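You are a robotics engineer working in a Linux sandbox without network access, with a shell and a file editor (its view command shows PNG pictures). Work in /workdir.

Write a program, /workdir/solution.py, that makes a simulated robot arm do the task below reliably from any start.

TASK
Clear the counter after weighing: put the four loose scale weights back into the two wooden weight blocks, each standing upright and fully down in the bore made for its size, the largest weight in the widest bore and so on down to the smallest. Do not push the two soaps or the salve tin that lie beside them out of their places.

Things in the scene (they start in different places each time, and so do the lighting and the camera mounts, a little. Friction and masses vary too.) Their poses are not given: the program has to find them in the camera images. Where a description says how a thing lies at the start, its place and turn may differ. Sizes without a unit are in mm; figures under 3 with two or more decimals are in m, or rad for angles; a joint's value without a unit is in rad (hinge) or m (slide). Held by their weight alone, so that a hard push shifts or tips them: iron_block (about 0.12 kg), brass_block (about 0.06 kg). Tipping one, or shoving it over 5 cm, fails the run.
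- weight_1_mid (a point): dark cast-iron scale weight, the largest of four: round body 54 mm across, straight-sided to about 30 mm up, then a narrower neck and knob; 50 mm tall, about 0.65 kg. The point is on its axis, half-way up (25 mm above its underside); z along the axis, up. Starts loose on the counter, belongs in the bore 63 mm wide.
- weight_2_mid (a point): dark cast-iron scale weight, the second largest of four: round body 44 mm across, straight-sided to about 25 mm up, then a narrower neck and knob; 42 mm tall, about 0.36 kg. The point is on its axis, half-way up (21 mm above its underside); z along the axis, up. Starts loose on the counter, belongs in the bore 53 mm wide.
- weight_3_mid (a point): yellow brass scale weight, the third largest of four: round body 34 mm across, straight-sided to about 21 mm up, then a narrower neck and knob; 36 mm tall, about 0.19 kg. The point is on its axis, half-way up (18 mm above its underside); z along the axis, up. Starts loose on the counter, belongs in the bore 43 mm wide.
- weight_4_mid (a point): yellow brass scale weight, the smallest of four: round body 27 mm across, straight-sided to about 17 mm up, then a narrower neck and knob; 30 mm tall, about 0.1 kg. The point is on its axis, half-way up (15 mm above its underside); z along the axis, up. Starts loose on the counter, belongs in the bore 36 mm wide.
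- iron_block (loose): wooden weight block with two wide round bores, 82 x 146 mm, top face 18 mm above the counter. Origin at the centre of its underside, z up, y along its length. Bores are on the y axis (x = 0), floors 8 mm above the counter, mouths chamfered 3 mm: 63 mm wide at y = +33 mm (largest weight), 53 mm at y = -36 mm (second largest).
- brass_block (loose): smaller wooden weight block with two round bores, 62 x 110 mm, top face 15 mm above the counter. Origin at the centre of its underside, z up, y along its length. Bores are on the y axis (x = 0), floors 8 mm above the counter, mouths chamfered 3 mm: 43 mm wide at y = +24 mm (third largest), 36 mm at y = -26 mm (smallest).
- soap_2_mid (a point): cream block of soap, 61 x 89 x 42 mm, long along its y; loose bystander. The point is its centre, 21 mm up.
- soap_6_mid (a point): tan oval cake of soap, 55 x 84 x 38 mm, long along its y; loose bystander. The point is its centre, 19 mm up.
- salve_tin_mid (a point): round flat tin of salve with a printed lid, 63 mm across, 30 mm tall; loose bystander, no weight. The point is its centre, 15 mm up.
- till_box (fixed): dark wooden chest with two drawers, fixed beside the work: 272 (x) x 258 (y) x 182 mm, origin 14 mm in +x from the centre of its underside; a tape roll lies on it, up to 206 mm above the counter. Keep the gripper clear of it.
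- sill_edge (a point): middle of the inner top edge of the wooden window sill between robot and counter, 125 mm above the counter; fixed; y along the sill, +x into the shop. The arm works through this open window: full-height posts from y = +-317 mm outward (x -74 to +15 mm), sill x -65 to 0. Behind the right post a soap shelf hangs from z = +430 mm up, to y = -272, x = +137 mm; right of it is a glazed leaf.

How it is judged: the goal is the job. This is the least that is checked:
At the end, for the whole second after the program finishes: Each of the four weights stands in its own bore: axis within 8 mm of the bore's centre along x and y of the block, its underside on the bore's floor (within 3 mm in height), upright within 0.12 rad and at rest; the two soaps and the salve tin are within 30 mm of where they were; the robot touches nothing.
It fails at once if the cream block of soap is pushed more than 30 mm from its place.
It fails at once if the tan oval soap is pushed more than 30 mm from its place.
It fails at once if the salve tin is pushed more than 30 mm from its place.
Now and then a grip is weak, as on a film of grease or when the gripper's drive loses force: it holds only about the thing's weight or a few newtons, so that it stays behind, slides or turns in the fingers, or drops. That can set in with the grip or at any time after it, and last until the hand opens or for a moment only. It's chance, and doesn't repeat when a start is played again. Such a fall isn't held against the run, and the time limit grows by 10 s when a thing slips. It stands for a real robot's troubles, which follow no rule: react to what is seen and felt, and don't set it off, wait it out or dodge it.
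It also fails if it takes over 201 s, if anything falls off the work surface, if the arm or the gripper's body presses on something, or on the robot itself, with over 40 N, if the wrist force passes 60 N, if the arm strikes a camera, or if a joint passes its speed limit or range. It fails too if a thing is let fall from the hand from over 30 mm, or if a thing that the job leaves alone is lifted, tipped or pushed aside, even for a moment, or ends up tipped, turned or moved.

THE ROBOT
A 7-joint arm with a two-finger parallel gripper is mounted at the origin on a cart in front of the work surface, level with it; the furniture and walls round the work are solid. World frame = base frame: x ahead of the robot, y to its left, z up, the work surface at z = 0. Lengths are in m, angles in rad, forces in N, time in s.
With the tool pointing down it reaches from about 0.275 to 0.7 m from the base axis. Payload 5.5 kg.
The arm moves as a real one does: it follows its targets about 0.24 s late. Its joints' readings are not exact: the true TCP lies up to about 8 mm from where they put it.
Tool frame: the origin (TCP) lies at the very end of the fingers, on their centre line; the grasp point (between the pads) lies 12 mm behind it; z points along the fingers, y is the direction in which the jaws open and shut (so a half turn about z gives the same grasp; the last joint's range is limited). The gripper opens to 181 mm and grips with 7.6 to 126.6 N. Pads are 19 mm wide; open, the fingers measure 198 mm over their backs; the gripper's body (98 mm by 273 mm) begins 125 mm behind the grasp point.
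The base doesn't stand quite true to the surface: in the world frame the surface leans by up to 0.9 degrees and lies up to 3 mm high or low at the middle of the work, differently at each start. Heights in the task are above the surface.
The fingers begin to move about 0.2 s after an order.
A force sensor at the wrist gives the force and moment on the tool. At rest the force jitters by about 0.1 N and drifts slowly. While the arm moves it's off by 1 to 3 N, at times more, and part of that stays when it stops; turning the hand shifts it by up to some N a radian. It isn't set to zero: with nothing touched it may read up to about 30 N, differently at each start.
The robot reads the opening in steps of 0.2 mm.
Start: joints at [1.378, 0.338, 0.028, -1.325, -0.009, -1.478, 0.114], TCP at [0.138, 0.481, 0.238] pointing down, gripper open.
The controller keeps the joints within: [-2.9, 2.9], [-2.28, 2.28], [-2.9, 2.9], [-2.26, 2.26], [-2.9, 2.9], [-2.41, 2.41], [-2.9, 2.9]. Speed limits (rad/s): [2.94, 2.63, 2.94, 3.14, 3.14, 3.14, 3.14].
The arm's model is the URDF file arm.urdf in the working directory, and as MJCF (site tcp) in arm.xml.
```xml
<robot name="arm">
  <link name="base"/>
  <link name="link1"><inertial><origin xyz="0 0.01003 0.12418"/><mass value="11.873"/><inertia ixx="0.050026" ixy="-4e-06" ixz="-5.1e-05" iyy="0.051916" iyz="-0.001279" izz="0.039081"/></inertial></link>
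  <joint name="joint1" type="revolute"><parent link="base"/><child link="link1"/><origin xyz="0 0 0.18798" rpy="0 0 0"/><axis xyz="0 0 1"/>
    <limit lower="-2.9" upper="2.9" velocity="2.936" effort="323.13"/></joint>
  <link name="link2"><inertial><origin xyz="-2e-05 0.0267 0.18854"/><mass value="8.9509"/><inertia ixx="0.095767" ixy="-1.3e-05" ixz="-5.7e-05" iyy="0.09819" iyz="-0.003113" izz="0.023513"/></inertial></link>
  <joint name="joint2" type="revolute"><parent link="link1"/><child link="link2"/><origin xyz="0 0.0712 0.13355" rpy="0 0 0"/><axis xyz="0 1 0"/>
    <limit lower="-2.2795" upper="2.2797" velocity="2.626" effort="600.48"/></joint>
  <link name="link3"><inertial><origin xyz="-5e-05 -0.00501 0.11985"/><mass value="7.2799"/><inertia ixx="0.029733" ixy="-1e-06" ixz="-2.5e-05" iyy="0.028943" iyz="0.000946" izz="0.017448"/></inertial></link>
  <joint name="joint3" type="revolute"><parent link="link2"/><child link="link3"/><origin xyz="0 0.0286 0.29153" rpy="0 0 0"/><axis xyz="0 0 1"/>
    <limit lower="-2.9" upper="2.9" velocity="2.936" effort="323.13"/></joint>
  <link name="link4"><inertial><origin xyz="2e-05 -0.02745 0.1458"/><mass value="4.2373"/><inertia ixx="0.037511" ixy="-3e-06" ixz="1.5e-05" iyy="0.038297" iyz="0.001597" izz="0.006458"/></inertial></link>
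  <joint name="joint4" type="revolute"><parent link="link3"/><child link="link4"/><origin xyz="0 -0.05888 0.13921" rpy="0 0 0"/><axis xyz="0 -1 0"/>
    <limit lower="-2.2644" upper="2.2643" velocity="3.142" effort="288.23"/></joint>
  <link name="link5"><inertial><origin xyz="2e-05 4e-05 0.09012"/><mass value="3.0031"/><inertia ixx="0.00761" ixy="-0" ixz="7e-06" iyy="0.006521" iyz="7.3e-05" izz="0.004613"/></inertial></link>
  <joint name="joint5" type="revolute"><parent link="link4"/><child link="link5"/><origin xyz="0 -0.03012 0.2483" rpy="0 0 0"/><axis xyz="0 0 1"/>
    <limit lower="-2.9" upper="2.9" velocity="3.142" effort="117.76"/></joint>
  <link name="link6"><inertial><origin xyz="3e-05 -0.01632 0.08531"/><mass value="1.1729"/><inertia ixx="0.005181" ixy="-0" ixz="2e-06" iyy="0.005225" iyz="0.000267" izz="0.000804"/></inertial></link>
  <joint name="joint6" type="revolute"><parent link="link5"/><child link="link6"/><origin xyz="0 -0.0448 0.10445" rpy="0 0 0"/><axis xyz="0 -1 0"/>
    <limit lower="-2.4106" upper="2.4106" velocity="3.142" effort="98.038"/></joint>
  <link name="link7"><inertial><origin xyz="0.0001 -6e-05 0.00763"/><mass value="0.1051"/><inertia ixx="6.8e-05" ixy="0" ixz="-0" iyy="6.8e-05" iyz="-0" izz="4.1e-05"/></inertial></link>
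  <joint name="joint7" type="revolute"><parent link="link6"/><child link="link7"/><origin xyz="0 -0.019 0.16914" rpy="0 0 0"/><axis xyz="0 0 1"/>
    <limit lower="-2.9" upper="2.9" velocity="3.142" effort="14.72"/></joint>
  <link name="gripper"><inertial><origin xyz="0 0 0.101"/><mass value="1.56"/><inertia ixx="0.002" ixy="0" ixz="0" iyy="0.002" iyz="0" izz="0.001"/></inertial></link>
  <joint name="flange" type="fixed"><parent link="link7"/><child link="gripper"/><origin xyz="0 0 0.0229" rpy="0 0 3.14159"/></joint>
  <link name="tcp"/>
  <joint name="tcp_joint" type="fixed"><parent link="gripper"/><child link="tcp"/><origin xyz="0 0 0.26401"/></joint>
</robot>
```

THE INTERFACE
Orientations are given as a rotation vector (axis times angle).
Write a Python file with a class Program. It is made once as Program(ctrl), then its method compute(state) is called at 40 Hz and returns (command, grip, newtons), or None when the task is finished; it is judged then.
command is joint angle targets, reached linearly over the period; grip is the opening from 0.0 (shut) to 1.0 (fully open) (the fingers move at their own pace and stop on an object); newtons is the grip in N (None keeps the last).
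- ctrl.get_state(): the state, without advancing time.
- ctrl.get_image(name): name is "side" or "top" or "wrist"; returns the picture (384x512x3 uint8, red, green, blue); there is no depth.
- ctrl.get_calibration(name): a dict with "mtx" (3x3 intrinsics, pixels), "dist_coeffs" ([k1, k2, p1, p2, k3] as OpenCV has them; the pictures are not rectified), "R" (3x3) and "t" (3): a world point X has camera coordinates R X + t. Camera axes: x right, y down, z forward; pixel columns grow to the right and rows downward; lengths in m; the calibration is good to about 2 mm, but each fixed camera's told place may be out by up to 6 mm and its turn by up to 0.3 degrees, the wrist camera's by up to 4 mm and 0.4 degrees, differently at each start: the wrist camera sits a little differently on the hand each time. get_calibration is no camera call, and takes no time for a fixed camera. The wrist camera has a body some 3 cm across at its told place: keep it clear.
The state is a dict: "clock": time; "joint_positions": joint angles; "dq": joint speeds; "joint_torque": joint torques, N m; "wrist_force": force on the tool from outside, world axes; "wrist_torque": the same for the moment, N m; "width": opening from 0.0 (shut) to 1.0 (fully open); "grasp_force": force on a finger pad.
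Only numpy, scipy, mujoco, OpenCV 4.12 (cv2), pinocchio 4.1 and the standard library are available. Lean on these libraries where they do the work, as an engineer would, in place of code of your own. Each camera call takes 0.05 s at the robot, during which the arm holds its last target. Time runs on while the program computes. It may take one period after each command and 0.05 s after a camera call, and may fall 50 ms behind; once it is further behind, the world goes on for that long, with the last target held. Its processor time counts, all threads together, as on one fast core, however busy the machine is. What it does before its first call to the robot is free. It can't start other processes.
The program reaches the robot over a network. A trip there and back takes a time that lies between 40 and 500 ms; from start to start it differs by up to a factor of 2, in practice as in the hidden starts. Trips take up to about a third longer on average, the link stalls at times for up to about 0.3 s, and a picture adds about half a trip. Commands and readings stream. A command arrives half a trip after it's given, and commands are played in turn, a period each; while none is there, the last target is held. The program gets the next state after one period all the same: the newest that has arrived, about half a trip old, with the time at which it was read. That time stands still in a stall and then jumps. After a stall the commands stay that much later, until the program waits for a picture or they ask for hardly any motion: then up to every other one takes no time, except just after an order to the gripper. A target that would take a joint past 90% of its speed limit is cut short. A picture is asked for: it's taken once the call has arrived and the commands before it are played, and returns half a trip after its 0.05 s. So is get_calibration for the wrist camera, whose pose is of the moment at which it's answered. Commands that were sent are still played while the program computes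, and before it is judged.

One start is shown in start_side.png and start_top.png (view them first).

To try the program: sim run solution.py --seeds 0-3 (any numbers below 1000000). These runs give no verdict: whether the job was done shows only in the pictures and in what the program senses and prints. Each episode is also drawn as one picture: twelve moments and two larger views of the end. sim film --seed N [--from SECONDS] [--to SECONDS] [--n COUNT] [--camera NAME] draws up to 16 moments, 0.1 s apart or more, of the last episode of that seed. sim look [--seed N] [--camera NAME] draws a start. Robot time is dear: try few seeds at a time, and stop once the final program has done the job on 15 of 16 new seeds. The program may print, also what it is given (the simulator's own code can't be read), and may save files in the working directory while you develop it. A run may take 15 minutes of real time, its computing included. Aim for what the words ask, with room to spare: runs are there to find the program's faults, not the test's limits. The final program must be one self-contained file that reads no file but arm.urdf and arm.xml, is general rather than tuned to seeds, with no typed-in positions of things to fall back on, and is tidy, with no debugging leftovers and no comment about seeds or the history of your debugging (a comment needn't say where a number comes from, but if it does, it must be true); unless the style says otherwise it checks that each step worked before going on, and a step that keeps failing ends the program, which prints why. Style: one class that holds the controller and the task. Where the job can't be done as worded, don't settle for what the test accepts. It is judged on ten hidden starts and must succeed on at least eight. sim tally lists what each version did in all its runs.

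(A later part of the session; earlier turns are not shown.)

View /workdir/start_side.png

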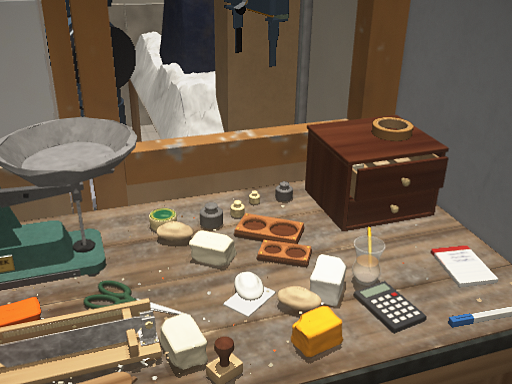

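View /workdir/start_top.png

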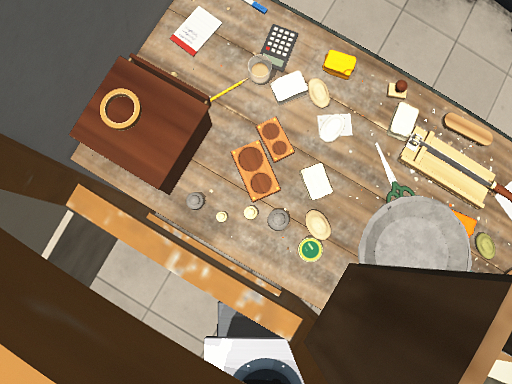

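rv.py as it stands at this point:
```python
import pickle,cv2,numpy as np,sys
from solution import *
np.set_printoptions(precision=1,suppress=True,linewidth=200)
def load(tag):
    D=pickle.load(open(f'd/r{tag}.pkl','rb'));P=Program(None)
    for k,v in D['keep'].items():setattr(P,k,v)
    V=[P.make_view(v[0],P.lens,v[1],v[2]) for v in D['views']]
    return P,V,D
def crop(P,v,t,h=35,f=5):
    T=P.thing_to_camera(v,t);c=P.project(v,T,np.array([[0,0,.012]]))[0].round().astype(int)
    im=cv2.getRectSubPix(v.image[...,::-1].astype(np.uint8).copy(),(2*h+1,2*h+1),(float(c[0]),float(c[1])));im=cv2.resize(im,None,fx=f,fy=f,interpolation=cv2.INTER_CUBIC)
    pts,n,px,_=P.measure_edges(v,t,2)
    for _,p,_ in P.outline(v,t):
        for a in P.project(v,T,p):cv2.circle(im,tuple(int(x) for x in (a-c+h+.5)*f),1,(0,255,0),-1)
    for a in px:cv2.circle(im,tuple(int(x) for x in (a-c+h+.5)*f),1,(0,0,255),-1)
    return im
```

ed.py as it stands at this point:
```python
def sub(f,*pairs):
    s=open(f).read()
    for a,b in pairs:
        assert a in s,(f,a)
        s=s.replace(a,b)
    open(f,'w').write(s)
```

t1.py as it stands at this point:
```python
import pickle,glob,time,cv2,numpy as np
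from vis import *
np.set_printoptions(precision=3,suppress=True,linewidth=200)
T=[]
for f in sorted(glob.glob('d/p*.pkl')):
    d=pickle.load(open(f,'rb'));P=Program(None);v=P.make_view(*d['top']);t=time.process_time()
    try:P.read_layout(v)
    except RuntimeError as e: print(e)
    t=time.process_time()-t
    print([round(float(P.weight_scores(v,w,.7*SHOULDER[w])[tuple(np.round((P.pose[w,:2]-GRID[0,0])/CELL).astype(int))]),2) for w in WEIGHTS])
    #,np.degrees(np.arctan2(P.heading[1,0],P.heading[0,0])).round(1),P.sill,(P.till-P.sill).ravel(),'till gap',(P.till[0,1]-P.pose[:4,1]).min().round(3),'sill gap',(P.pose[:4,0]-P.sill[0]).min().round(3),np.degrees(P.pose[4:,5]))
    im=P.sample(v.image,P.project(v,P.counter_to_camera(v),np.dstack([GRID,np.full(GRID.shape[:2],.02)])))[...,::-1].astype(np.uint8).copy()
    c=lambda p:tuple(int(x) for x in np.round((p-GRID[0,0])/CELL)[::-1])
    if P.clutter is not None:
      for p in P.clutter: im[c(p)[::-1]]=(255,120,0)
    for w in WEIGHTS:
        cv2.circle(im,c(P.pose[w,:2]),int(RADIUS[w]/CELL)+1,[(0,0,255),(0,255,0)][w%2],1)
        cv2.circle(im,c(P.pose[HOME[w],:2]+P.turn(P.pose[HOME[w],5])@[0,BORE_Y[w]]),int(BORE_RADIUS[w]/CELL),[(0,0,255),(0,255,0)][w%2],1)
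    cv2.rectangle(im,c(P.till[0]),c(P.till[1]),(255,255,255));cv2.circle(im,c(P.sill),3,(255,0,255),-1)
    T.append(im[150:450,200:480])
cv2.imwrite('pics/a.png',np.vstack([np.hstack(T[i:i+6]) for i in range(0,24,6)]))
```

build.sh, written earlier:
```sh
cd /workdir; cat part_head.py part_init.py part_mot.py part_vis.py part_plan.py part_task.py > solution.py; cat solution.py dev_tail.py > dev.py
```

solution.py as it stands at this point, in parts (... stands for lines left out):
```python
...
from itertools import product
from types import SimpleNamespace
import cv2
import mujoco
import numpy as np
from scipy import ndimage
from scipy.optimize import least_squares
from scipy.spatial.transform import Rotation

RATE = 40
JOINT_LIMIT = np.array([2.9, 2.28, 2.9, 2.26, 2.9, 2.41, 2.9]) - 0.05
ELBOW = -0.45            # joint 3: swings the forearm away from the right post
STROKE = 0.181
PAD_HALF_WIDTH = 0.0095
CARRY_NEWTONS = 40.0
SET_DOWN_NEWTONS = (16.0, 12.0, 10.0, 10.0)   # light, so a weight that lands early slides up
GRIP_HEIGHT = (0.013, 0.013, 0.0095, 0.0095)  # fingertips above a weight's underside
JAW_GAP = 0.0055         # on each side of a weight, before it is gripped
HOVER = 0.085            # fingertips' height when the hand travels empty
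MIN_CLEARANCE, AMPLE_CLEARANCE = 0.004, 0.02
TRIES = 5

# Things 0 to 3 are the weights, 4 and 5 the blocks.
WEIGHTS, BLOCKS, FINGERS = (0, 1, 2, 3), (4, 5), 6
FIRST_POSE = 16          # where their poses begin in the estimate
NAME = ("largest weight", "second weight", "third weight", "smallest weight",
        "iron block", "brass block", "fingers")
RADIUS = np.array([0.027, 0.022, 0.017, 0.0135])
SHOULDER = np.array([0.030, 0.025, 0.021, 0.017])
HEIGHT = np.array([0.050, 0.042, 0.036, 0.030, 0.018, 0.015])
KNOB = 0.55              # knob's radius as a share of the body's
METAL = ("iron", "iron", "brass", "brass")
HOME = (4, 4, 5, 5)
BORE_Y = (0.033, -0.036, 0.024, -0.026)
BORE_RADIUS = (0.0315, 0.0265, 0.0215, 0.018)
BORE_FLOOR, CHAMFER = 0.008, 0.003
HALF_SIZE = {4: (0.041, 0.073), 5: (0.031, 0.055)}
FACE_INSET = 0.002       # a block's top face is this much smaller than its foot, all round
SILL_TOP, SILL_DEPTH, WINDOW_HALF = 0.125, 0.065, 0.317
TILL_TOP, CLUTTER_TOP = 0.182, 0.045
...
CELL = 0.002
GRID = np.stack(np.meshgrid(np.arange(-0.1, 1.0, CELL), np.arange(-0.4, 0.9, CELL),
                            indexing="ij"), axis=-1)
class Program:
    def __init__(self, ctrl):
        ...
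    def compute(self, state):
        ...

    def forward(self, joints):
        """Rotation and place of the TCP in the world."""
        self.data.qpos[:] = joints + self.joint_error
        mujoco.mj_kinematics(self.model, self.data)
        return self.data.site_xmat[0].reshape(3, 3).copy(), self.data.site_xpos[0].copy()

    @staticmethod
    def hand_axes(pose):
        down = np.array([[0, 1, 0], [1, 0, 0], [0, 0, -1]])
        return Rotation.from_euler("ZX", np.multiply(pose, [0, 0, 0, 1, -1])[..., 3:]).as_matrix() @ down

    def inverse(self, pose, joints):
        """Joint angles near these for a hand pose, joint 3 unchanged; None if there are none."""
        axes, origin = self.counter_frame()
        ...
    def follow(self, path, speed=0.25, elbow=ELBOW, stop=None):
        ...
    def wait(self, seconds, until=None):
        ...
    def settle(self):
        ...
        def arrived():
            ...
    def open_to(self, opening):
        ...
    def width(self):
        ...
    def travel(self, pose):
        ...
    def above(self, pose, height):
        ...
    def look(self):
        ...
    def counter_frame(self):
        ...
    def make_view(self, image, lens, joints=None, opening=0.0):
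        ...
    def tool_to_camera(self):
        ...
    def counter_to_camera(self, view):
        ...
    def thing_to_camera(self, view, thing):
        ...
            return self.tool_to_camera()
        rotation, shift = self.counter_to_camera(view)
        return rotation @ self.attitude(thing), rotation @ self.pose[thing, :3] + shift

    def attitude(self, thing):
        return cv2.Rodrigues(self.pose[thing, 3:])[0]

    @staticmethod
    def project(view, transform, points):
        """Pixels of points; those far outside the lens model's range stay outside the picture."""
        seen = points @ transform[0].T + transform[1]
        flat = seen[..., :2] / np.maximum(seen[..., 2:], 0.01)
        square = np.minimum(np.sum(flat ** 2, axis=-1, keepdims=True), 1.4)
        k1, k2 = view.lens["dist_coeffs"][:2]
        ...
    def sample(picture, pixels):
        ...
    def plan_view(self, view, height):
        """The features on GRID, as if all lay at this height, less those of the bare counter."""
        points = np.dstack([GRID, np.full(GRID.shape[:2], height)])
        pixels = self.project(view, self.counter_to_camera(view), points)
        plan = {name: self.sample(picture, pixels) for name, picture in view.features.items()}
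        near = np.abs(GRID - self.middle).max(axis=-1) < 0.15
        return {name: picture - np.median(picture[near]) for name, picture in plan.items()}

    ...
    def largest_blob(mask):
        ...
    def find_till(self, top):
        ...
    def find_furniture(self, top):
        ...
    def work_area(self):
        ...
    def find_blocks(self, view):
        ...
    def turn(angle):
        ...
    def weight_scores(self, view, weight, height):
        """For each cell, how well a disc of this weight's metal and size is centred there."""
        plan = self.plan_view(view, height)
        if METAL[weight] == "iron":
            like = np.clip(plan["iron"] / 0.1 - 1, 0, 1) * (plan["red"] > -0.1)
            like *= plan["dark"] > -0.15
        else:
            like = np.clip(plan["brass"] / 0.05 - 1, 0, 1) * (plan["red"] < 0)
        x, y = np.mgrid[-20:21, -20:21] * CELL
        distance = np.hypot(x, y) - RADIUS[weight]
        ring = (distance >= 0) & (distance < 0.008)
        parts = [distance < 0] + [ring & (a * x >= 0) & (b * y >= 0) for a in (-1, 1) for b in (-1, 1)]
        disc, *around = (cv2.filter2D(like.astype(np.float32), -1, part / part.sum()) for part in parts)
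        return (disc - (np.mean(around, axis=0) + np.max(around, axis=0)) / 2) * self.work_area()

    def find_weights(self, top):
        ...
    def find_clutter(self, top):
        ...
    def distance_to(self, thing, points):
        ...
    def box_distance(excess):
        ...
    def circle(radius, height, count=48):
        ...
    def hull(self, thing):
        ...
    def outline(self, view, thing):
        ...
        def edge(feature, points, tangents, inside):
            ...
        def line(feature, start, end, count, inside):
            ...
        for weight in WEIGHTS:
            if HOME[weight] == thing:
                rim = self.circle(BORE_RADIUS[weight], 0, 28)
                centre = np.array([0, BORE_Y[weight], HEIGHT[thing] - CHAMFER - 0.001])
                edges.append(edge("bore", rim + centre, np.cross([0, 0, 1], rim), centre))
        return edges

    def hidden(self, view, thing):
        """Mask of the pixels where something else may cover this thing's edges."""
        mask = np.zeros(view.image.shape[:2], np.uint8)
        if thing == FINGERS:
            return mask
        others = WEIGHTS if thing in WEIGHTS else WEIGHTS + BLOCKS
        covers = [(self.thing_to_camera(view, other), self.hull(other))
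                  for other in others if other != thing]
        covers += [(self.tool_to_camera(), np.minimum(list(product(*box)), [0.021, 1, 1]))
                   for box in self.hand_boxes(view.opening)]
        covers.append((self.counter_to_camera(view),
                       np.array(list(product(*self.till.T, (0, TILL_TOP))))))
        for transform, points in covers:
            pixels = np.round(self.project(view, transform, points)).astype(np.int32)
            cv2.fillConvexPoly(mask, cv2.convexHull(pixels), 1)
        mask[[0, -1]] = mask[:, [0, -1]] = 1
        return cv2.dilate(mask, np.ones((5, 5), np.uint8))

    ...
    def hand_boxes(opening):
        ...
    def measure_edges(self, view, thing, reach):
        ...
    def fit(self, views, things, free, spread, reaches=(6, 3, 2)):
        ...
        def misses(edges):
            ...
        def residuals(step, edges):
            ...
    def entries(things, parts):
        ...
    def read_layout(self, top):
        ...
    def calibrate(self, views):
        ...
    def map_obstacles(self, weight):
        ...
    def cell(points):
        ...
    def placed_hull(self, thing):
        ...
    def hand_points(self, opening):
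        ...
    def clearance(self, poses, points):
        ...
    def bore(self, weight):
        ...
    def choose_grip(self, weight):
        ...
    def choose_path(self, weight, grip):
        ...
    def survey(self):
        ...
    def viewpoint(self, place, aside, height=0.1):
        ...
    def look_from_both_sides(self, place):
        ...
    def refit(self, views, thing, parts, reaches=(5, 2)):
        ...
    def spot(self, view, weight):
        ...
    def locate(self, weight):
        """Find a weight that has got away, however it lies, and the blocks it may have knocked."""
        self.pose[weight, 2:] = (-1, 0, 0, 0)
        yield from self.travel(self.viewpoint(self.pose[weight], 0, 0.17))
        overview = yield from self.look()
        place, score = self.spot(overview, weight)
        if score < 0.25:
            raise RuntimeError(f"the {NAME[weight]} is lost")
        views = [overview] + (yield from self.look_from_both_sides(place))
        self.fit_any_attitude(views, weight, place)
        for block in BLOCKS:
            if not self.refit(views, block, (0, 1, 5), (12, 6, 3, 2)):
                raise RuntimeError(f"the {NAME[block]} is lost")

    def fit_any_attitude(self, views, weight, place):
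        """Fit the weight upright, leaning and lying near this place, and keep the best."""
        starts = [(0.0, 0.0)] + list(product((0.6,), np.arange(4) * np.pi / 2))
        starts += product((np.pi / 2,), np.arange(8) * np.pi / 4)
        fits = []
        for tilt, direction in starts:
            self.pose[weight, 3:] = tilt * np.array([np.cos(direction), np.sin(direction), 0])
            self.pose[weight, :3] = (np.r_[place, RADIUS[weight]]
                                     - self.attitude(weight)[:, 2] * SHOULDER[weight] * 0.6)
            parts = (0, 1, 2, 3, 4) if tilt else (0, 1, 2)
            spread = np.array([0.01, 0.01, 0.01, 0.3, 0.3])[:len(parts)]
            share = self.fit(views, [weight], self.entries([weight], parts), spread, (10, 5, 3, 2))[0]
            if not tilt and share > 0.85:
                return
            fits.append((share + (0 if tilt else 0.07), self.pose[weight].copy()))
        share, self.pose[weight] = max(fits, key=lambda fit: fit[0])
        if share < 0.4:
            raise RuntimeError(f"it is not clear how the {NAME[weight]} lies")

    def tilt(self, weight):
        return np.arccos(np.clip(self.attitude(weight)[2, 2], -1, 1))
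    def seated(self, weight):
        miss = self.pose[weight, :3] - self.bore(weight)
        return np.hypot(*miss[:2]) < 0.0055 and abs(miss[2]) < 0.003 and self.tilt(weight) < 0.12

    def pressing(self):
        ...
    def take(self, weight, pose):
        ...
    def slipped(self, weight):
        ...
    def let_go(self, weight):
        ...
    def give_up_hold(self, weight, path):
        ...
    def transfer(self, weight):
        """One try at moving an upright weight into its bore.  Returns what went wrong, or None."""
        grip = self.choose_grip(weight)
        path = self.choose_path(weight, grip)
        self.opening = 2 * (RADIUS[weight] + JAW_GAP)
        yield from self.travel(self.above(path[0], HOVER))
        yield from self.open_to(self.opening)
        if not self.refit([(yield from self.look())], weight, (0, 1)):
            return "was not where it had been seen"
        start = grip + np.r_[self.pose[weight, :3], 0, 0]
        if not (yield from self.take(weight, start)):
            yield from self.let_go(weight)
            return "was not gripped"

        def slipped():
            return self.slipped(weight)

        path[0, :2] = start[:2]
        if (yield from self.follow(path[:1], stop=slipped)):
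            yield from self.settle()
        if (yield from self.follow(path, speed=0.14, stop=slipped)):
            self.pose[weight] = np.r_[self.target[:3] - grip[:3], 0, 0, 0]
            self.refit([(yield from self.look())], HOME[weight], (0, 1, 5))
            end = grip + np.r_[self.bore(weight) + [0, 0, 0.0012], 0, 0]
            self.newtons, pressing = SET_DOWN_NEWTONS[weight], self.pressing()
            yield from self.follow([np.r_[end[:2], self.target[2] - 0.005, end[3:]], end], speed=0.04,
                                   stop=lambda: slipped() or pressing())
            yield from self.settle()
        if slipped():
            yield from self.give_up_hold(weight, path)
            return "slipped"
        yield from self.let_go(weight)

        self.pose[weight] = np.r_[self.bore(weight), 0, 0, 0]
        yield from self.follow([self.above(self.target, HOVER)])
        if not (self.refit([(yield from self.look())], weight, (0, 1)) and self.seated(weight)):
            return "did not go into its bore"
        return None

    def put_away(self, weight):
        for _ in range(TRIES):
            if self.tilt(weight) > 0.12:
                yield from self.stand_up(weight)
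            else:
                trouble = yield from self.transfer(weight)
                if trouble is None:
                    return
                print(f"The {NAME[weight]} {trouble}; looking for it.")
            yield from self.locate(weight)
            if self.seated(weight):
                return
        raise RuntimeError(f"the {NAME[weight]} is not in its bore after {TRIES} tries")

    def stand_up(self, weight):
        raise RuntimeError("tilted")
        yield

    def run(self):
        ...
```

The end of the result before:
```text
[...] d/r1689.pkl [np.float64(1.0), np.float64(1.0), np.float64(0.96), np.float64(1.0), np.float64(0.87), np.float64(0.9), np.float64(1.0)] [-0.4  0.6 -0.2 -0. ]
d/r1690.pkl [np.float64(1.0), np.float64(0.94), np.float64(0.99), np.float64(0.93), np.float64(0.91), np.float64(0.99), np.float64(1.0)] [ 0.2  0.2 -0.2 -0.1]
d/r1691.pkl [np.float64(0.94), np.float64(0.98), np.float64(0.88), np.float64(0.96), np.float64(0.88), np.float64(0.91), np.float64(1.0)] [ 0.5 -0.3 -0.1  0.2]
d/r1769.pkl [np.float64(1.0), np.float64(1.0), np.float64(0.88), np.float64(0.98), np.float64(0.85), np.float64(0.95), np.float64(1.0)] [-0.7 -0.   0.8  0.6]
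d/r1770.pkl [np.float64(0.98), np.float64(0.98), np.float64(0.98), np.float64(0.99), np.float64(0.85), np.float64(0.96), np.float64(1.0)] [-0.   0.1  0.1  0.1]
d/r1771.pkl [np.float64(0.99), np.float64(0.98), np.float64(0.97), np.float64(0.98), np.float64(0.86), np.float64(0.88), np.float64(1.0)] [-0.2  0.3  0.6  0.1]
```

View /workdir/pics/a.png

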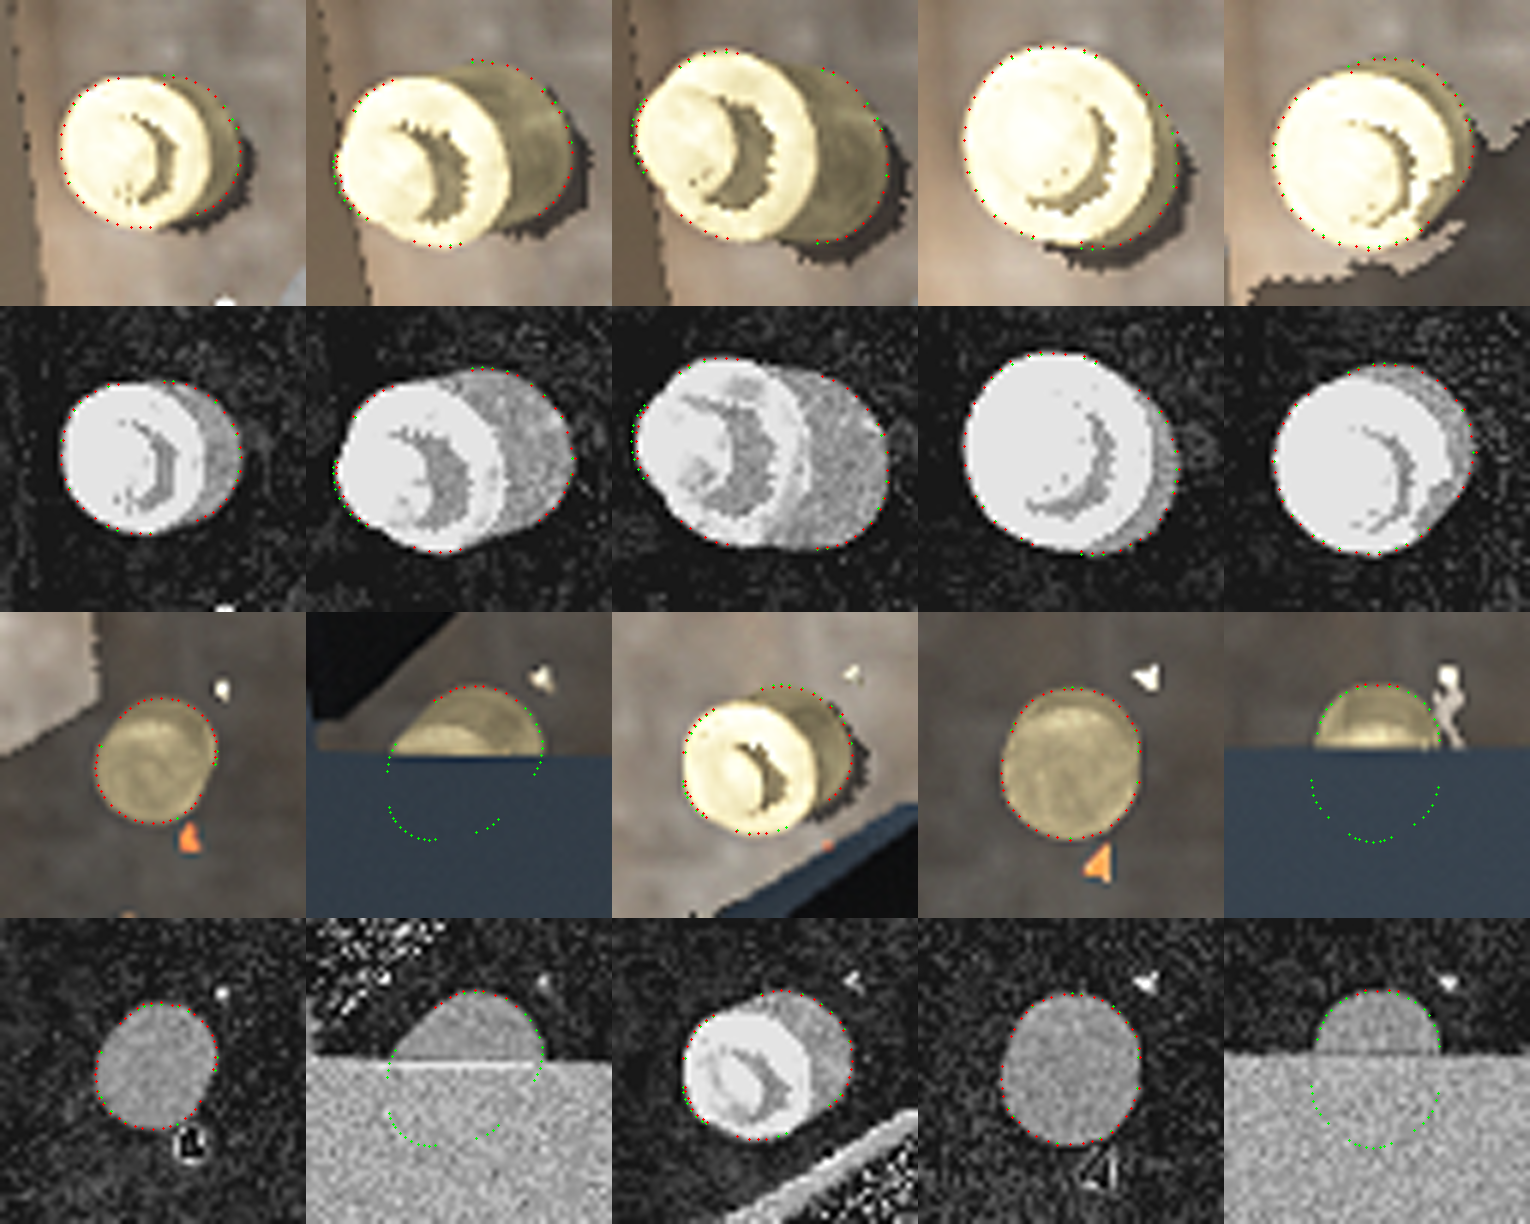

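```bash
cd /workdir; cat > t8.py <<'E'
from rv import *
for tag in (1769,1771):
  P,V,D=load(tag);P.estimate[:]=D['views'][-1][3]
  for t in range(6):
    b=P.pose[t].copy();P.refit(V[-2:],t,(0,1,2));print(t,(P.pose[t]-b)[:3]*1000,end=' ')
  print()
cv2.imwrite('pics/a.png',np.vstack([np.hstack([crop(P,v,t,35,5) for t in range(4)]) for v in V[-2:]]))
P,V,D=load(1769);L=D['log']
for r in L[::4]:
  if 22.5<r[0]<25.5 or 46<r[0]<49.5 or 77<r[0]<80: print(r[:6].round(1),(r[8]*1000).round(1),r[11:])
E
python t8.py
```

View /workdir/pics/a.png

```text
0 [0.4 0.1 0.9] 1 [0.1 0.3 1. ] 2 [ 0.3 -0.2  2.5] 3 [0.5 0.2 2.5] 4 [0.1 0.3 0.1] 5 [-0.   0.1  0.4] 
0 [0.1 0.1 1.2] 1 [-0.2  0.3  1.1] 2 [0.4 0.4 1.4] 3 [0.3 0.5 1.8] 4 [-0.3  0.   0.9] 5 [-0.2  0.1  0.2] 
[ 22.6  48.    0.   -0.2  -3.1 -10.5] 9.5 [48. 40.]
[ 22.7  48.    0.   -0.4  -2.7 -10.4] 9.5 [48. 40.]
[ 22.8  48.    0.   -0.1  -2.8 -10.2] 9.5 [48. 40.]
[ 22.9  48.    0.   -0.2  -2.9 -10.5] 9.5 [ 0. 40.]
[ 23.   48.    0.   -0.4  -2.7 -10.5] 9.5 [ 0. 40.]
[ 23.1  48.    0.   -0.4  -2.8 -10. ] 9.5 [ 0. 40.]
[ 23.2  48.    0.   -0.3  -2.7 -10.3] 9.5 [ 0. 40.]
[ 23.3  48.    0.   -0.3  -2.8 -10.4] 9.5 [ 0. 40.]
[ 23.4  48.    0.   -0.4  -2.8 -10.3] 9.5 [ 0. 40.]
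[ 23.5  48.    0.   -0.5  -2.7 -10.1] 9.5 [ 0. 40.]
[23.6 33.   5.6 -4.2 -2.  -8.9] 9.5 [ 0. 40.]
[23.7 32.2 40.  -0.5 -2.7 -9.8] 11.2 [ 0. 40.]
[23.8 32.6 17.  -0.2 -2.6 -9.8] 16.0 [ 0. 40.]
[ 23.9  32.8   9.4  -0.2  -2.6 -10. ] 22.7 [ 0. 40.]
[ 24.   32.8   9.1  -0.2  -2.7 -10. ] 29.8 [ 0. 40.]
[ 24.1  32.8   9.1  -0.1  -2.8 -10.1] 35.7 [ 0. 40.]
[ 24.2  32.8   9.1  -0.1  -2.7 -10. ] 39.1 [ 0. 40.]
[ 24.3  32.8   9.1   1.2  -2.9 -10.7] 39.5 [ 0. 40.]
[ 24.4  32.6   9.1  -0.4  -2.8 -11.8] 39.5 [ 0. 40.]
[ 24.5  30.9   9.   -0.9  -3.4 -10. ] 39.5 [ 0. 40.]
[ 24.6  17.1   7.4  -0.1  -2.6 -10.1] 39.5 [ 0. 40.]
[ 24.7  16.6   9.   -0.2  -2.9 -11.6] 39.5 [ 0. 40.]
[ 24.8   3.2   0.   -0.4  -1.9 -10.1] 39.5 [ 0. 40.]
[ 24.9   0.6   0.   -0.3  -2.8 -10.7] 39.5 [ 0. 40.]
[ 25.    0.4   0.   -0.3  -2.5 -10.5] 39.5 [ 0. 40.]
[ 25.1   0.4   0.   -0.3  -2.9 -10.7] 39.5 [ 0. 40.]
[ 25.2   0.4   0.   -0.1  -2.8 -10.6] 39.5 [ 0. 40.]
[ 25.3   0.4   0.   -0.3  -2.7 -10.9] 39.5 [ 0. 40.]
[ 25.4   0.4   0.   -0.3  -2.8 -10.7] 39.5 [ 0. 40.]
[ 46.4  32.4  39.9  -0.9  -3.5 -13. ] 39.3 [ 0. 10.]
[ 46.5  32.4  39.9  -1.   -3.6 -12.8] 37.7 [ 0. 10.]
[ 46.6  32.4  39.9  -1.   -3.5 -12.9] 34.7 [ 0. 10.]
[ 46.6  32.4  39.9  -1.   -3.4 -12.9] 30.7 [ 0. 10.]
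[ 46.7  32.8  10.   -0.9  -3.5 -12.9] 26.5 [ 0. 10.]
[ 46.9  32.8  10.   -0.9  -3.5 -12.8] 22.8 [ 0. 10.]
[ 47.   32.8  10.   -1.   -3.5 -12.6] 20.0 [ 0. 10.]
[ 47.1  32.8  10.   -0.3  -3.1 -12.1] 18.8 [ 0. 10.]
[ 47.1  32.8  10.   -0.2  -2.8 -12.3] 18.7 [ 0. 10.]
[ 47.2  32.8  10.   -1.4  -3.5 -13.1] 18.7 [ 0. 10.]
[ 47.3  32.8  10.   -1.   -3.3 -13. ] 18.7 [ 0. 10.]
[ 47.4  32.8  10.   -0.9  -3.3 -12.6] 18.7 [ 0. 10.]
[ 47.5  32.8  10.   -1.1  -3.4 -12.9] 18.7 [ 0. 10.]
[ 47.7  32.8  10.   -1.   -3.3 -12.9] 18.7 [ 0. 10.]
[ 47.7  32.8  10.   -1.1  -3.6 -13. ] 18.7 [45. 10.]
[47.8 32.8 10.  -2.4 -3.3 -6. ] 18.7 [45. 10.]
[48.  33.  10.1 -3.3 -2.9 -1.8] 18.7 [45. 10.]
[48.1 33.  10.1 -3.7 -3.1 -1. ] 18.7 [45. 10.]
[48.1 33.  10.1 -3.7 -3.  -0.7] 18.7 [45. 10.]
[48.2 33.  10.1 -3.7 -3.1 -0.4] 18.7 [45. 10.]
[ 48.3  35.4   0.   -1.3  -3.2 -11.4] 18.7 [45. 10.]
[ 48.4  43.9   0.   -0.9  -3.3 -10.7] 18.7 [45. 10.]
[ 48.6  44.9   0.   -1.   -3.4 -10.6] 21.1 [45. 10.]
[ 48.6  45.1   0.   -1.   -3.3 -10.6] 27.9 [45. 10.]
[ 48.7  45.1   0.   -0.9  -3.4 -10.3] 38.1 [45. 10.]
[ 48.8  45.1   0.   -1.   -3.2 -10.7] 50.3 [45. 10.]
[ 48.9  45.1   0.   -0.9  -3.3 -10.6] 62.7 [45. 10.]
[ 49.1  45.1   0.   -0.8  -3.4 -10.6] 73.6 [45. 10.]
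[ 49.1  45.1   0.   -0.3  -3.  -10.6] 81.3 [45. 10.]
[ 49.2  45.1   0.   -1.7  -3.8 -11.9] 84.8 [45. 10.]
[ 49.3  45.1   0.   -0.4  -3.  -11.5] 85.0 [45. 10.]
[ 49.4  45.1   0.   -0.4  -3.1 -11. ] 85.0 [45. 10.]
[ 77.1  52.9  40.   -0.5  -2.8 -18. ] 50.2 [ 0. 16.]
[ 77.2  52.9  40.   -0.7  -2.8 -18.1] 47.3 [ 0. 16.]
[ 77.2  53.2  15.9  -0.2  -3.  -17.8] 43.7 [ 0. 16.]
[ 77.3  53.2  16.   -0.6  -2.7 -18. ] 39.7 [ 0. 16.]
[ 77.4  53.2  16.   -0.5  -2.8 -17.8] 35.5 [ 0. 16.]
[ 77.6  53.2  16.   -0.2  -3.8 -17.6] 31.5 [ 0. 16.]
[ 77.6  53.2  16.   -0.4  -2.4 -17.8] 27.9 [ 0. 16.]
[ 77.8  53.2  16.   -0.2  -2.8 -17.6] 25.0 [ 0. 16.]
[ 77.9  53.2  16.    0.2  -2.7 -18.1] 23.1 [ 0. 16.]
[ 78.   53.2  16.   -0.4  -2.9 -18.5] 22.2 [ 0. 16.]
[ 78.   53.2  16.   -0.   -2.6 -18.3] 22.2 [ 0. 16.]
[ 78.2  53.2  16.   -0.3  -3.  -17.7] 22.2 [ 0. 16.]
[ 78.2  53.2  16.   -0.4  -2.9 -17.5] 22.2 [ 0. 16.]
[ 78.3  53.2  16.   -0.5  -2.8 -18.3] 22.2 [ 0. 16.]
[ 78.5  53.2  16.   -0.2  -2.6 -18.3] 22.2 [ 0. 16.]
[ 78.6  53.2  16.   -0.3  -3.1 -18. ] 22.2 [ 0. 16.]
[ 78.6  53.2  16.   -0.4  -2.9 -18. ] 22.2 [65. 16.]
[ 78.8  53.2  16.   -0.4  -3.  -18. ] 22.2 [65. 16.]
[ 78.8  53.2  16.   -0.5  -2.9 -17.9] 22.2 [65. 16.]
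[ 78.9  53.2  16.   -0.4  -3.  -17.8] 22.2 [65. 16.]
[ 79.   53.2  16.   -0.3  -2.7 -17.7] 22.2 [65. 16.]
[ 79.1  53.2  16.   -0.4  -2.9 -18. ] 22.2 [65. 16.]
[79.2 55.7  0.   0.  -2.7 -9.6] 22.2 [65. 16.]
[ 79.4  64.2   0.   -0.5  -3.1 -10.6] 22.4 [65. 16.]
[ 79.5  65.    0.   -0.4  -3.  -10.5] 25.9 [65. 16.]
[ 79.5  65.    0.   -0.6  -3.  -10.6] 33.7 [65. 16.]
[ 79.6  65.    0.   -0.4  -2.8 -10.6] 44.5 [65. 16.]
[ 79.7  65.    0.   -0.4  -2.9 -10.5] 56.7 [65. 16.]
[ 79.9  65.    0.   -0.2  -3.  -10.6] 68.4 [65. 16.]
[ 80.   65.    0.   -0.5  -2.9 -10.5] 77.9 [65. 16.]
```

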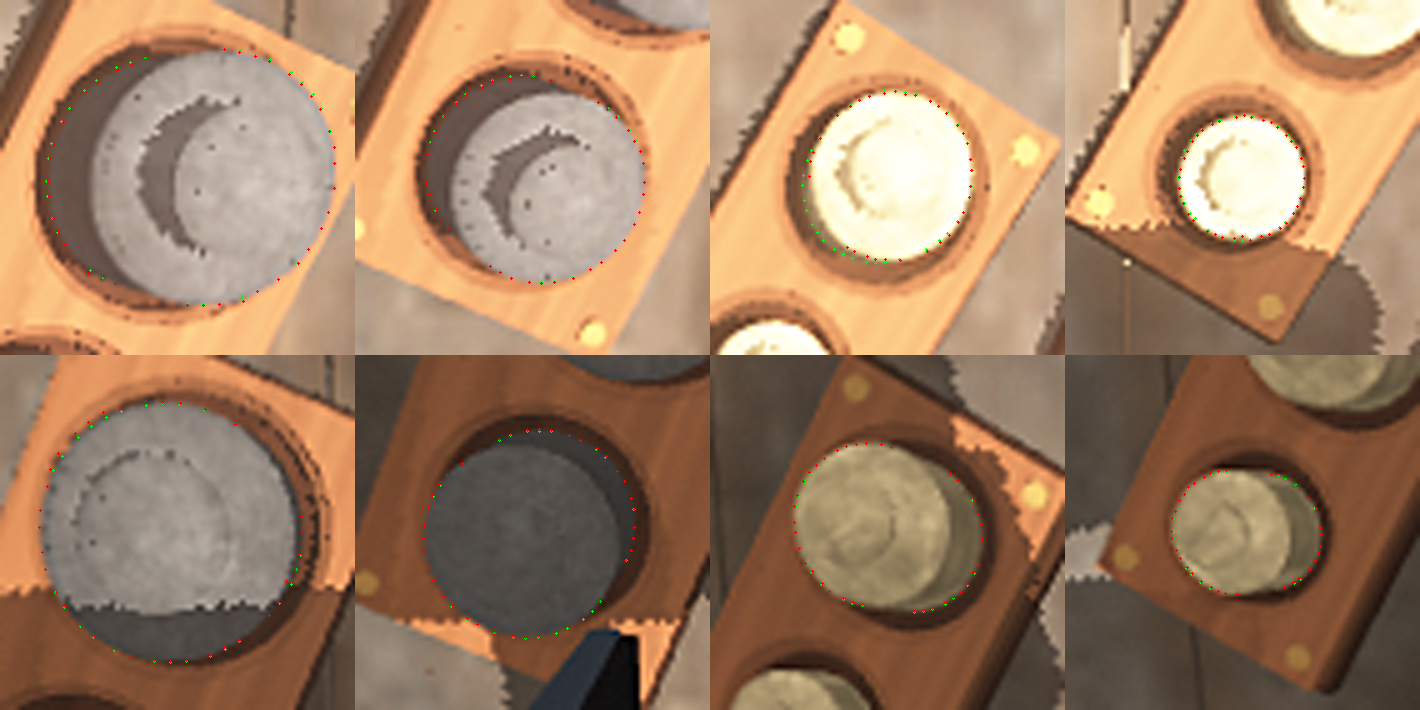

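```bash
cd /workdir; python - <<'E'
from ed import sub
sub('part_vis.py',
('''        near = np.abs(GRID - self.middle).max(axis=-1) < 0.15
        return {name: picture - np.median(picture[near]) for name, picture in plan.items()}
''','''        seen = self.sample(self.cover(view, self.hand_covers(view)), pixels) == 0
        near = seen & (np.abs(GRID - self.middle).max(axis=-1) < 0.15)
        return {name: seen * (picture - np.median(picture[near])) for name, picture in plan.items()}
'''),
('''            like *= plan["dark"] > -0.15
''',''))
s=open('part_vis.py').read()
i=s.index("    def hidden(");j=s.index("    @staticmethod\n    def hand_boxes")
s=s[:i]+'''    def cover(self, view, bodies):
        """Mask of the picture's border and of these (transform, points) convex bodies."""
        mask = np.zeros(view.image.shape[:2], np.uint8)
        mask[[0, -1]] = mask[:, [0, -1]] = 1
        for transform, points in bodies:
            pixels = np.round(self.project(view, transform, points)).astype(np.int32)
            cv2.fillConvexPoly(mask, cv2.convexHull(pixels), 1)
        return cv2.dilate(mask, np.ones((5, 5), np.uint8))

    def hand_covers(self, view):
        """The hand as the wrist camera sees it: slimmer on that side than its bounding boxes."""
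        if view.joints is None:
            return []
        return [(self.tool_to_camera(), np.minimum(list(product(*box)), [0.021, 1, 1]))
                for box in self.hand_boxes(view.opening)]

    def hidden(self, view, thing):
        """Mask of the pixels where something else may cover this thing's edges."""
        if thing == FINGERS:
            return self.cover(view, [])
        others = WEIGHTS if thing in WEIGHTS else WEIGHTS + BLOCKS
        bodies = [(self.thing_to_camera(view, other), self.hull(other))
                  for other in others if other != thing]
        till = np.array(list(product(*self.till.T, (0, TILL_TOP))))
        return self.cover(view, bodies + self.hand_covers(view) + [(self.counter_to_camera(view), till)])

'''+s[j:]
open('part_vis.py','w').write(s)

s=open('part_plan.py').read()
s=s.rstrip()+'''

    def passable(self, poses, points, joints):
        """The joint angles after going straight from pose to pose; None if blocked or out of reach."""
        for start, end in zip(poses, poses[1:]):
            leg = np.linspace(start, end, 16)
            if self.clearance(leg, points).min() < 0.0015:
                return None
            for pose in leg[1:]:
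                before, joints = joints, self.inverse(pose, joints)
                if joints is None or np.abs(joints - before).max() > 0.35:
                    return None
        return joints

    def roomy(self, poses):
        """Whether the wrist of a leaning hand stays well inside the shop, away from the right post."""
        wrist = poses[..., :2] - WRIST_LENGTH * self.hand_axes(poses)[..., :2, 2] - self.sill
        return (wrist[..., 0] > 0.08) & (wrist[..., 1] > -0.22)

    def choose_righting(self, weight):
        """Hand poses to take a tilted weight across its body, and to set it on its base elsewhere.

        The hand leans with the weight to take it, and the other way to set it down.  What tilt
        is left then is well short of tipping, so the weight settles upright when let go.
        """
        self.map_obstacles(weight)
        axis, tilt = self.attitude(weight)[:, 2], self.tilt(weight)
        centre = self.pose[weight, :3] + 0.55 * SHOULDER[weight] * axis
        wrist = [self.circle(0.06, -length, 12) for length in np.linspace(0.24, WRIST_LENGTH, 5)]
        points = np.vstack([self.hand_points(2 * (RADIUS[weight] + JAW_GAP))] + wrist)
        room = np.min([distance for distance, _, _ in self.obstacles], axis=0)
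        spots = GRID[::12, ::12][((room > RADIUS[weight] + 0.025) & self.work_area())[::12, ::12]]
        spots = spots[spots[:, 0] > self.sill[0] + 0.09]

        options = []
        for side, lean, depth, skew in product((-1, 1), (0.45, 0.3, 0.15, 0, -0.2), (0.007, 0.003), (0, -0.2, 0.2)):
            yaw = np.arctan2(axis[1], axis[0]) - side * np.pi / 2 + skew
            pose = np.r_[centre, (yaw + np.pi) % (2 * np.pi) - np.pi, side * min(lean, tilt)]
            pose[:3] += depth * self.hand_axes(pose)[:, 2]
            if pose[2] - 0.0105 * abs(lean) > 0.003 and abs(pose[3]) < 1.9 and self.roomy(pose):
                merit = min(self.clearance(pose, points)[0], 0.008) + 0.01 * lean + depth - 0.02 * abs(skew)
                options.append((merit, side, pose))
        for _, side, pick in sorted(options, key=lambda option: -option[0]):
            above = np.r_[pick[:2], RIGHTING_HEIGHT, pick[3:]]
            inward = [above * [1, 1, 1, 1, 0], above, pick]
            joints = self.inverse(inward[0], self.joints)
            if joints is None or self.passable(inward, points, joints) is None:
                continue
            lean = pick[4] - side * min(tilt, max(tilt - 0.45, side * pick[4]))
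            held = (self.placed_hull(weight) - pick[:3]) @ self.hand_axes(pick)
            lowest = (np.vstack([held, points]) @ self.hand_axes([0, 0, 0, 0, lean])[2]).min()
            places = np.array([(*spot, 0.003 - lowest, yaw, lean)
                               for spot in spots for yaw in np.radians(np.arange(-120, 121, 20))])
            places = places[self.roomy(places) & (self.clearance(places, points) > 0.012)]
            effort = np.linalg.norm((places - pick) * [1, 1, 0, 0.05, 0], axis=1)
            for place in places[np.argsort(effort)[:40]]:
                over = np.r_[place[:2], RIGHTING_HEIGHT, place[3:]]
                onward = [above, over * [1, 1, 1, 1, 0], over, place]
                if self.passable(onward, points, self.inverse(above, joints)) is not None:
                    return inward, onward
        raise RuntimeError(f"there is no room to stand the {NAME[weight]} up")

'''
open('part_plan.py','w').write(s)
sub('part_head.py',("MIN_CLEARANCE,","RIGHTING_HEIGHT = 0.12   # and when it turns a fallen weight\nMIN_CLEARANCE,"),
("STROKE = 0.181\n","WRIST_LENGTH = 0.456     # from the TCP back to joint 6\nSTROKE = 0.181\n"))
sub('part_task.py',
('''        self.pose[weight, 2:] = (-1, 0, 0, 0)
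        yield from self.travel(self.viewpoint(self.pose[weight], 0, 0.17))
        overview = yield from self.look()
        place, score = self.spot(overview, weight)
        if score < 0.25:
            raise RuntimeError(f"the {NAME[weight]} is lost")
''','''        for aim in (self.pose[weight, :2], self.middle - [0, 0.12], self.middle + [0, 0.12]):
            yield from self.travel(self.viewpoint(aim, 0, 0.17))
            overview = yield from self.look()
            place, score = self.spot(overview, weight)
            if score > 0.35:
                break
        else:
            raise RuntimeError(f"the {NAME[weight]} is lost")
'''),
('''            if not tilt and share > 0.85:
                return
            fits.append((share + (0 if tilt else 0.07), self.pose[weight].copy()))
''','''            fits.append((share + (0 if tilt else 0.07), self.pose[weight].copy()))
            if not tilt and share > 0.9:
                break
'''),
('''            raise RuntimeError(f"it is not clear how the {NAME[weight]} lies")
''','''            raise RuntimeError(f"it is not clear how the {NAME[weight]} lies")
        if self.tilt(weight) < 0.12 and self.pose[weight, 2] < 0.003:
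            self.pose[weight, 2:] = 0
'''),
("abs(miss[2]) < 0.003 and","abs(miss[2] - 0.001) < 0.003 and"),
('''        if (yield from self.follow(path[:1], stop=slipped)):
            yield from self.settle()
''','''        yield from self.follow(path[:1], stop=slipped)
        yield from self.settle()
        if not slipped() and self.state["grasp_force"] < 0.6 * CARRY_NEWTONS:
            self.newtons = SET_DOWN_NEWTONS[weight]
            yield from self.follow([start + [0, 0, 0.002, 0, 0]], speed=0.04, stop=slipped)
            yield from self.settle()
            yield from self.let_go(weight)
            return "was held too weakly"
'''),
('''        raise RuntimeError("tilted")
        yield
''','''        """One try at setting a tilted or lying weight upright on bare counter."""
        inward, onward = self.choose_righting(weight)
        self.opening = 2 * (RADIUS[weight] + JAW_GAP)
        yield from self.travel(inward[0])
        yield from self.open_to(self.opening)
        yield from self.follow([inward[1]])
        retreat = inward[1::-1]
        if (yield from self.take(weight, inward[2])):
            yield from self.follow(onward[:1], speed=0.12)
            yield from self.settle()
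            if not self.slipped(weight):
                for pose in onward[1:-1]:
                    yield from self.follow([pose])
                self.newtons = SET_DOWN_NEWTONS[weight]
                yield from self.follow(onward[-1:], speed=0.06, stop=self.pressing())
                yield from self.settle()
                self.pose[weight, :2] = self.target[:2]
                retreat = onward[2:0:-1]
            elif self.width() > 0.006:
                yield from self.follow([inward[2] + [0, 0, 0.02, 0, 0]], 0.06, stop=self.pressing())
        yield from self.let_go(weight)
        for pose in retreat:
            yield from self.follow([pose])
'''),
('''                yield from self.stand_up(weight)
''','''                print(f"The {NAME[weight]} is tilted; standing it up.")
                yield from self.stand_up(weight)
'''))
sub('part_head.py',("TRIES = 5","TRIES = 6"))
E
sh build.sh; cp solution.py vis.py; OMP_NUM_THREADS=1 python t1.py | tr '\n' ' '
cat > t9.py <<'E'
from rv import *
import time
rng=np.random.default_rng(0)
for tag in (1769,1771,1689):
  P,V,D=load(tag);P.estimate[:]=D['views'][5][3] if len(V)>5 else D['views'][0][3]
  if len(V)<=5:P.calibrate(V[:5])
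  print([ (np.linalg.norm(P.spot(V[0],w)[0]-P.pose[w,:2]).round(3),P.spot(V[0],w)[1].round(2)) for w in WEIGHTS])
  P.joints=V[0].joints.copy();P.joints[2]=ELBOW
  for w in (0,3):
    b=P.pose[w].copy()
    for k in range(8):
      d=k*np.pi/4;P.pose[w,3:]=np.pi/2*np.array([np.cos(d),np.sin(d),0]);P.pose[w,:3]=np.r_[b[:2],RADIUS[w]]-P.attitude(w)[:,2]*SHOULDER[w]/2
      t=time.process_time()
      try:i,o=P.choose_righting(w);print(w,k,round(time.process_time()-t,1),np.degrees(i[2][3:]),(o[-1][:3]-np.r_[P.sill,0])*1000,np.degrees(o[-1][3:]))
      except RuntimeError as e:print(w,k,round(time.process_time()-t,1),e)
    P.pose[w]=b
E
OMP_NUM_THREADS=1 python t9.py
```

```text
[0.87, 0.92, 0.91, 0.91] [0.88, 0.91, 0.79, 0.84] [0.94, 0.92, 0.87, 0.84] [0.86, 0.89, 0.87, 0.93] [0.93, 0.9, 0.9, 0.88] [0.86, 0.9, 0.84, 0.86] [0.93, 0.93, 0.85, 0.87] [0.9, 0.86, 0.84, 0.89] [0.9, 0.88, 0.89, 0.84] [0.92, 0.9, 0.9, 0.83] [0.9, 0.9, 0.88, 0.87] [0.91, 0.89, 0.93, 0.9] [0.91, 0.93, 0.9, 0.86] [0.89, 0.86, 0.94, 0.86] [0.89, 0.85, 0.84, 0.84] [0.91, 0.82, 0.81, 0.89] [0.88, 0.87, 0.82, 0.85] [0.92, 0.89, 0.85, 0.79] [0.91, 0.88, 0.85, 0.9] [0.88, 0.88, 0.87, 0.89] [0.88, 0.9, 0.86, 0.87] [0.89, 0.86, 0.86, 0.88] [0.92, 0.86, 0.91, 0.81] [0.85, 0.83, 0.84, 0.8] [(np.float64(0.001), np.float32(0.73)), (np.float64(0.004), np.float32(0.71)), (np.float64(0.001), np.float32(0.88)), (np.float64(0.004), np.float32(0.85))]
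0 0 0.2 [  0.  -17.2] [102.4  13.5  24.4] [-120.   47.]
0 1 0.2 [ 45.  -25.8] [102.4 -82.5  23.7] [-40.   38.4]
0 2 0.4 there is no room to stand the largest weight up
0 3 0.3 [-33.5   8.6] [102.4  37.5  25.9] [ 60.  -55.6]
0 4 0.2 [ 0.  17.2] [102.4  37.5  24.4] [ 40. -47.]
0 5 0.2 there is no room to stand the largest weight up
0 6 0.2 there is no room to stand the largest weight up
0 7 0.5 there is no room to stand the largest weight up
3 0 0.3 there is no room to stand the smallest weight up
3 1 0.2 [ 56.5 -17.2] [ 102.4 -178.5   12.4] [-40.  47.]
3 2 0.2 [ 90.  -17.2] [ 102.4 -178.5   12.1] [-40.  47.]
3 3 0.2 [-45.   17.2] [438.4 -58.5  12.1] [-100.  -47.]
3 4 0.3 there is no room to stand the smallest weight up
3 5 1.3 there is no room to stand the smallest weight up
3 6 3.6 there is no room to stand the smallest weight up
3 7 2.1 [-33.5 -17.2] [ 102.4 -178.5   15.1] [-40.  47.]
[(np.float64(0.002), np.float32(0.65)), (np.float64(0.001), np.float32(0.79)), (np.float64(0.002), np.float32(0.85)), (np.float64(0.005), np.float32(0.81))]
0 0 0.2 [ 11.5 -17.2] [ 99.7 -36.4  25. ] [-100.   47.]
0 1 0.2 [ 45.  -25.8] [ 99.7 -36.4  23.7] [-100.    38.4]
0 2 0.4 there is no room to stand the largest weight up
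0 3 0.2 [-45.    8.6] [ 99.7 -12.4  25.2] [ 60.  -55.6]
0 4 0.2 [-11.5  17.2] [ 99.7 -12.4  25. ] [ 60. -47.]
0 5 0.3 there is no room to stand the largest weight up
0 6 0.2 there is no room to stand the largest weight up
0 7 0.4 there is no room to stand the largest weight up
3 0 2.4 there is no room to stand the smallest weight up
3 1 0.2 [ 45.  -17.2] [ 123.7 -108.4   12.1] [-40.  47.]
3 2 0.2 [-90.   17.2] [ 123.7 -108.4   12.1] [ 80. -47.]
3 3 0.2 [-45.   17.2] [ 123.7 -108.4   12.1] [ 80. -47.]
3 4 1.2 [-11.5  17.2] [ 123.7 -108.4   12.4] [ 80. -47.]
3 5 1.4 there is no room to stand the smallest weight up
3 6 1.9 there is no room to stand the smallest weight up
3 7 1.8 there is no room to stand the smallest weight up
[(np.float64(0.004), np.float32(0.52)), (np.float64(0.004), np.float32(0.59)), (np.float64(0.006), np.float32(0.53)), (np.float64(0.007), np.float32(0.59))]
0 0 0.2 [  0.  -17.2] [200.5   6.7  24.4] [-120.   47.]
0 1 0.2 [ 45.  -25.8] [200.5   6.7  23.7] [-120.    38.4]
0 2 0.4 there is no room to stand the largest weight up
0 3 0.2 [-45.   0.] [152.5  30.7  26.1] [ 60.  -64.2]
0 4 0.2 [ 0.  17.2] [104.5  54.7  24.4] [ 40. -47.]
0 5 0.2 there is no room to stand the largest weight up
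0 6 0.3 there is no room to stand the largest weight up
0 7 0.2 [-45.   0.] [152.5  30.7  26.1] [-120.    64.2]
3 0 0.2 [11.5 -8.6] [152.5  30.7  13.2] [-120.    55.6]
3 1 0.2 [ 45.  -17.2] [ 152.5 -161.3   12.1] [ 0. 47.]
3 2 0.2 [ 90.  -17.2] [ 152.5 -161.3   12.1] [ 0. 47.]
3 3 0.2 [-45.   17.2] [200.5 -17.3  12.1] [ 60. -47.]
3 4 0.2 [-11.5   8.6] [152.5  30.7  13.2] [ 60.  -55.6]
3 5 0.8 there is no room to stand the smallest weight up
3 6 1.2 there is no room to stand the smallest weight up
3 7 0.9 there is no room to stand the smallest weight up
```

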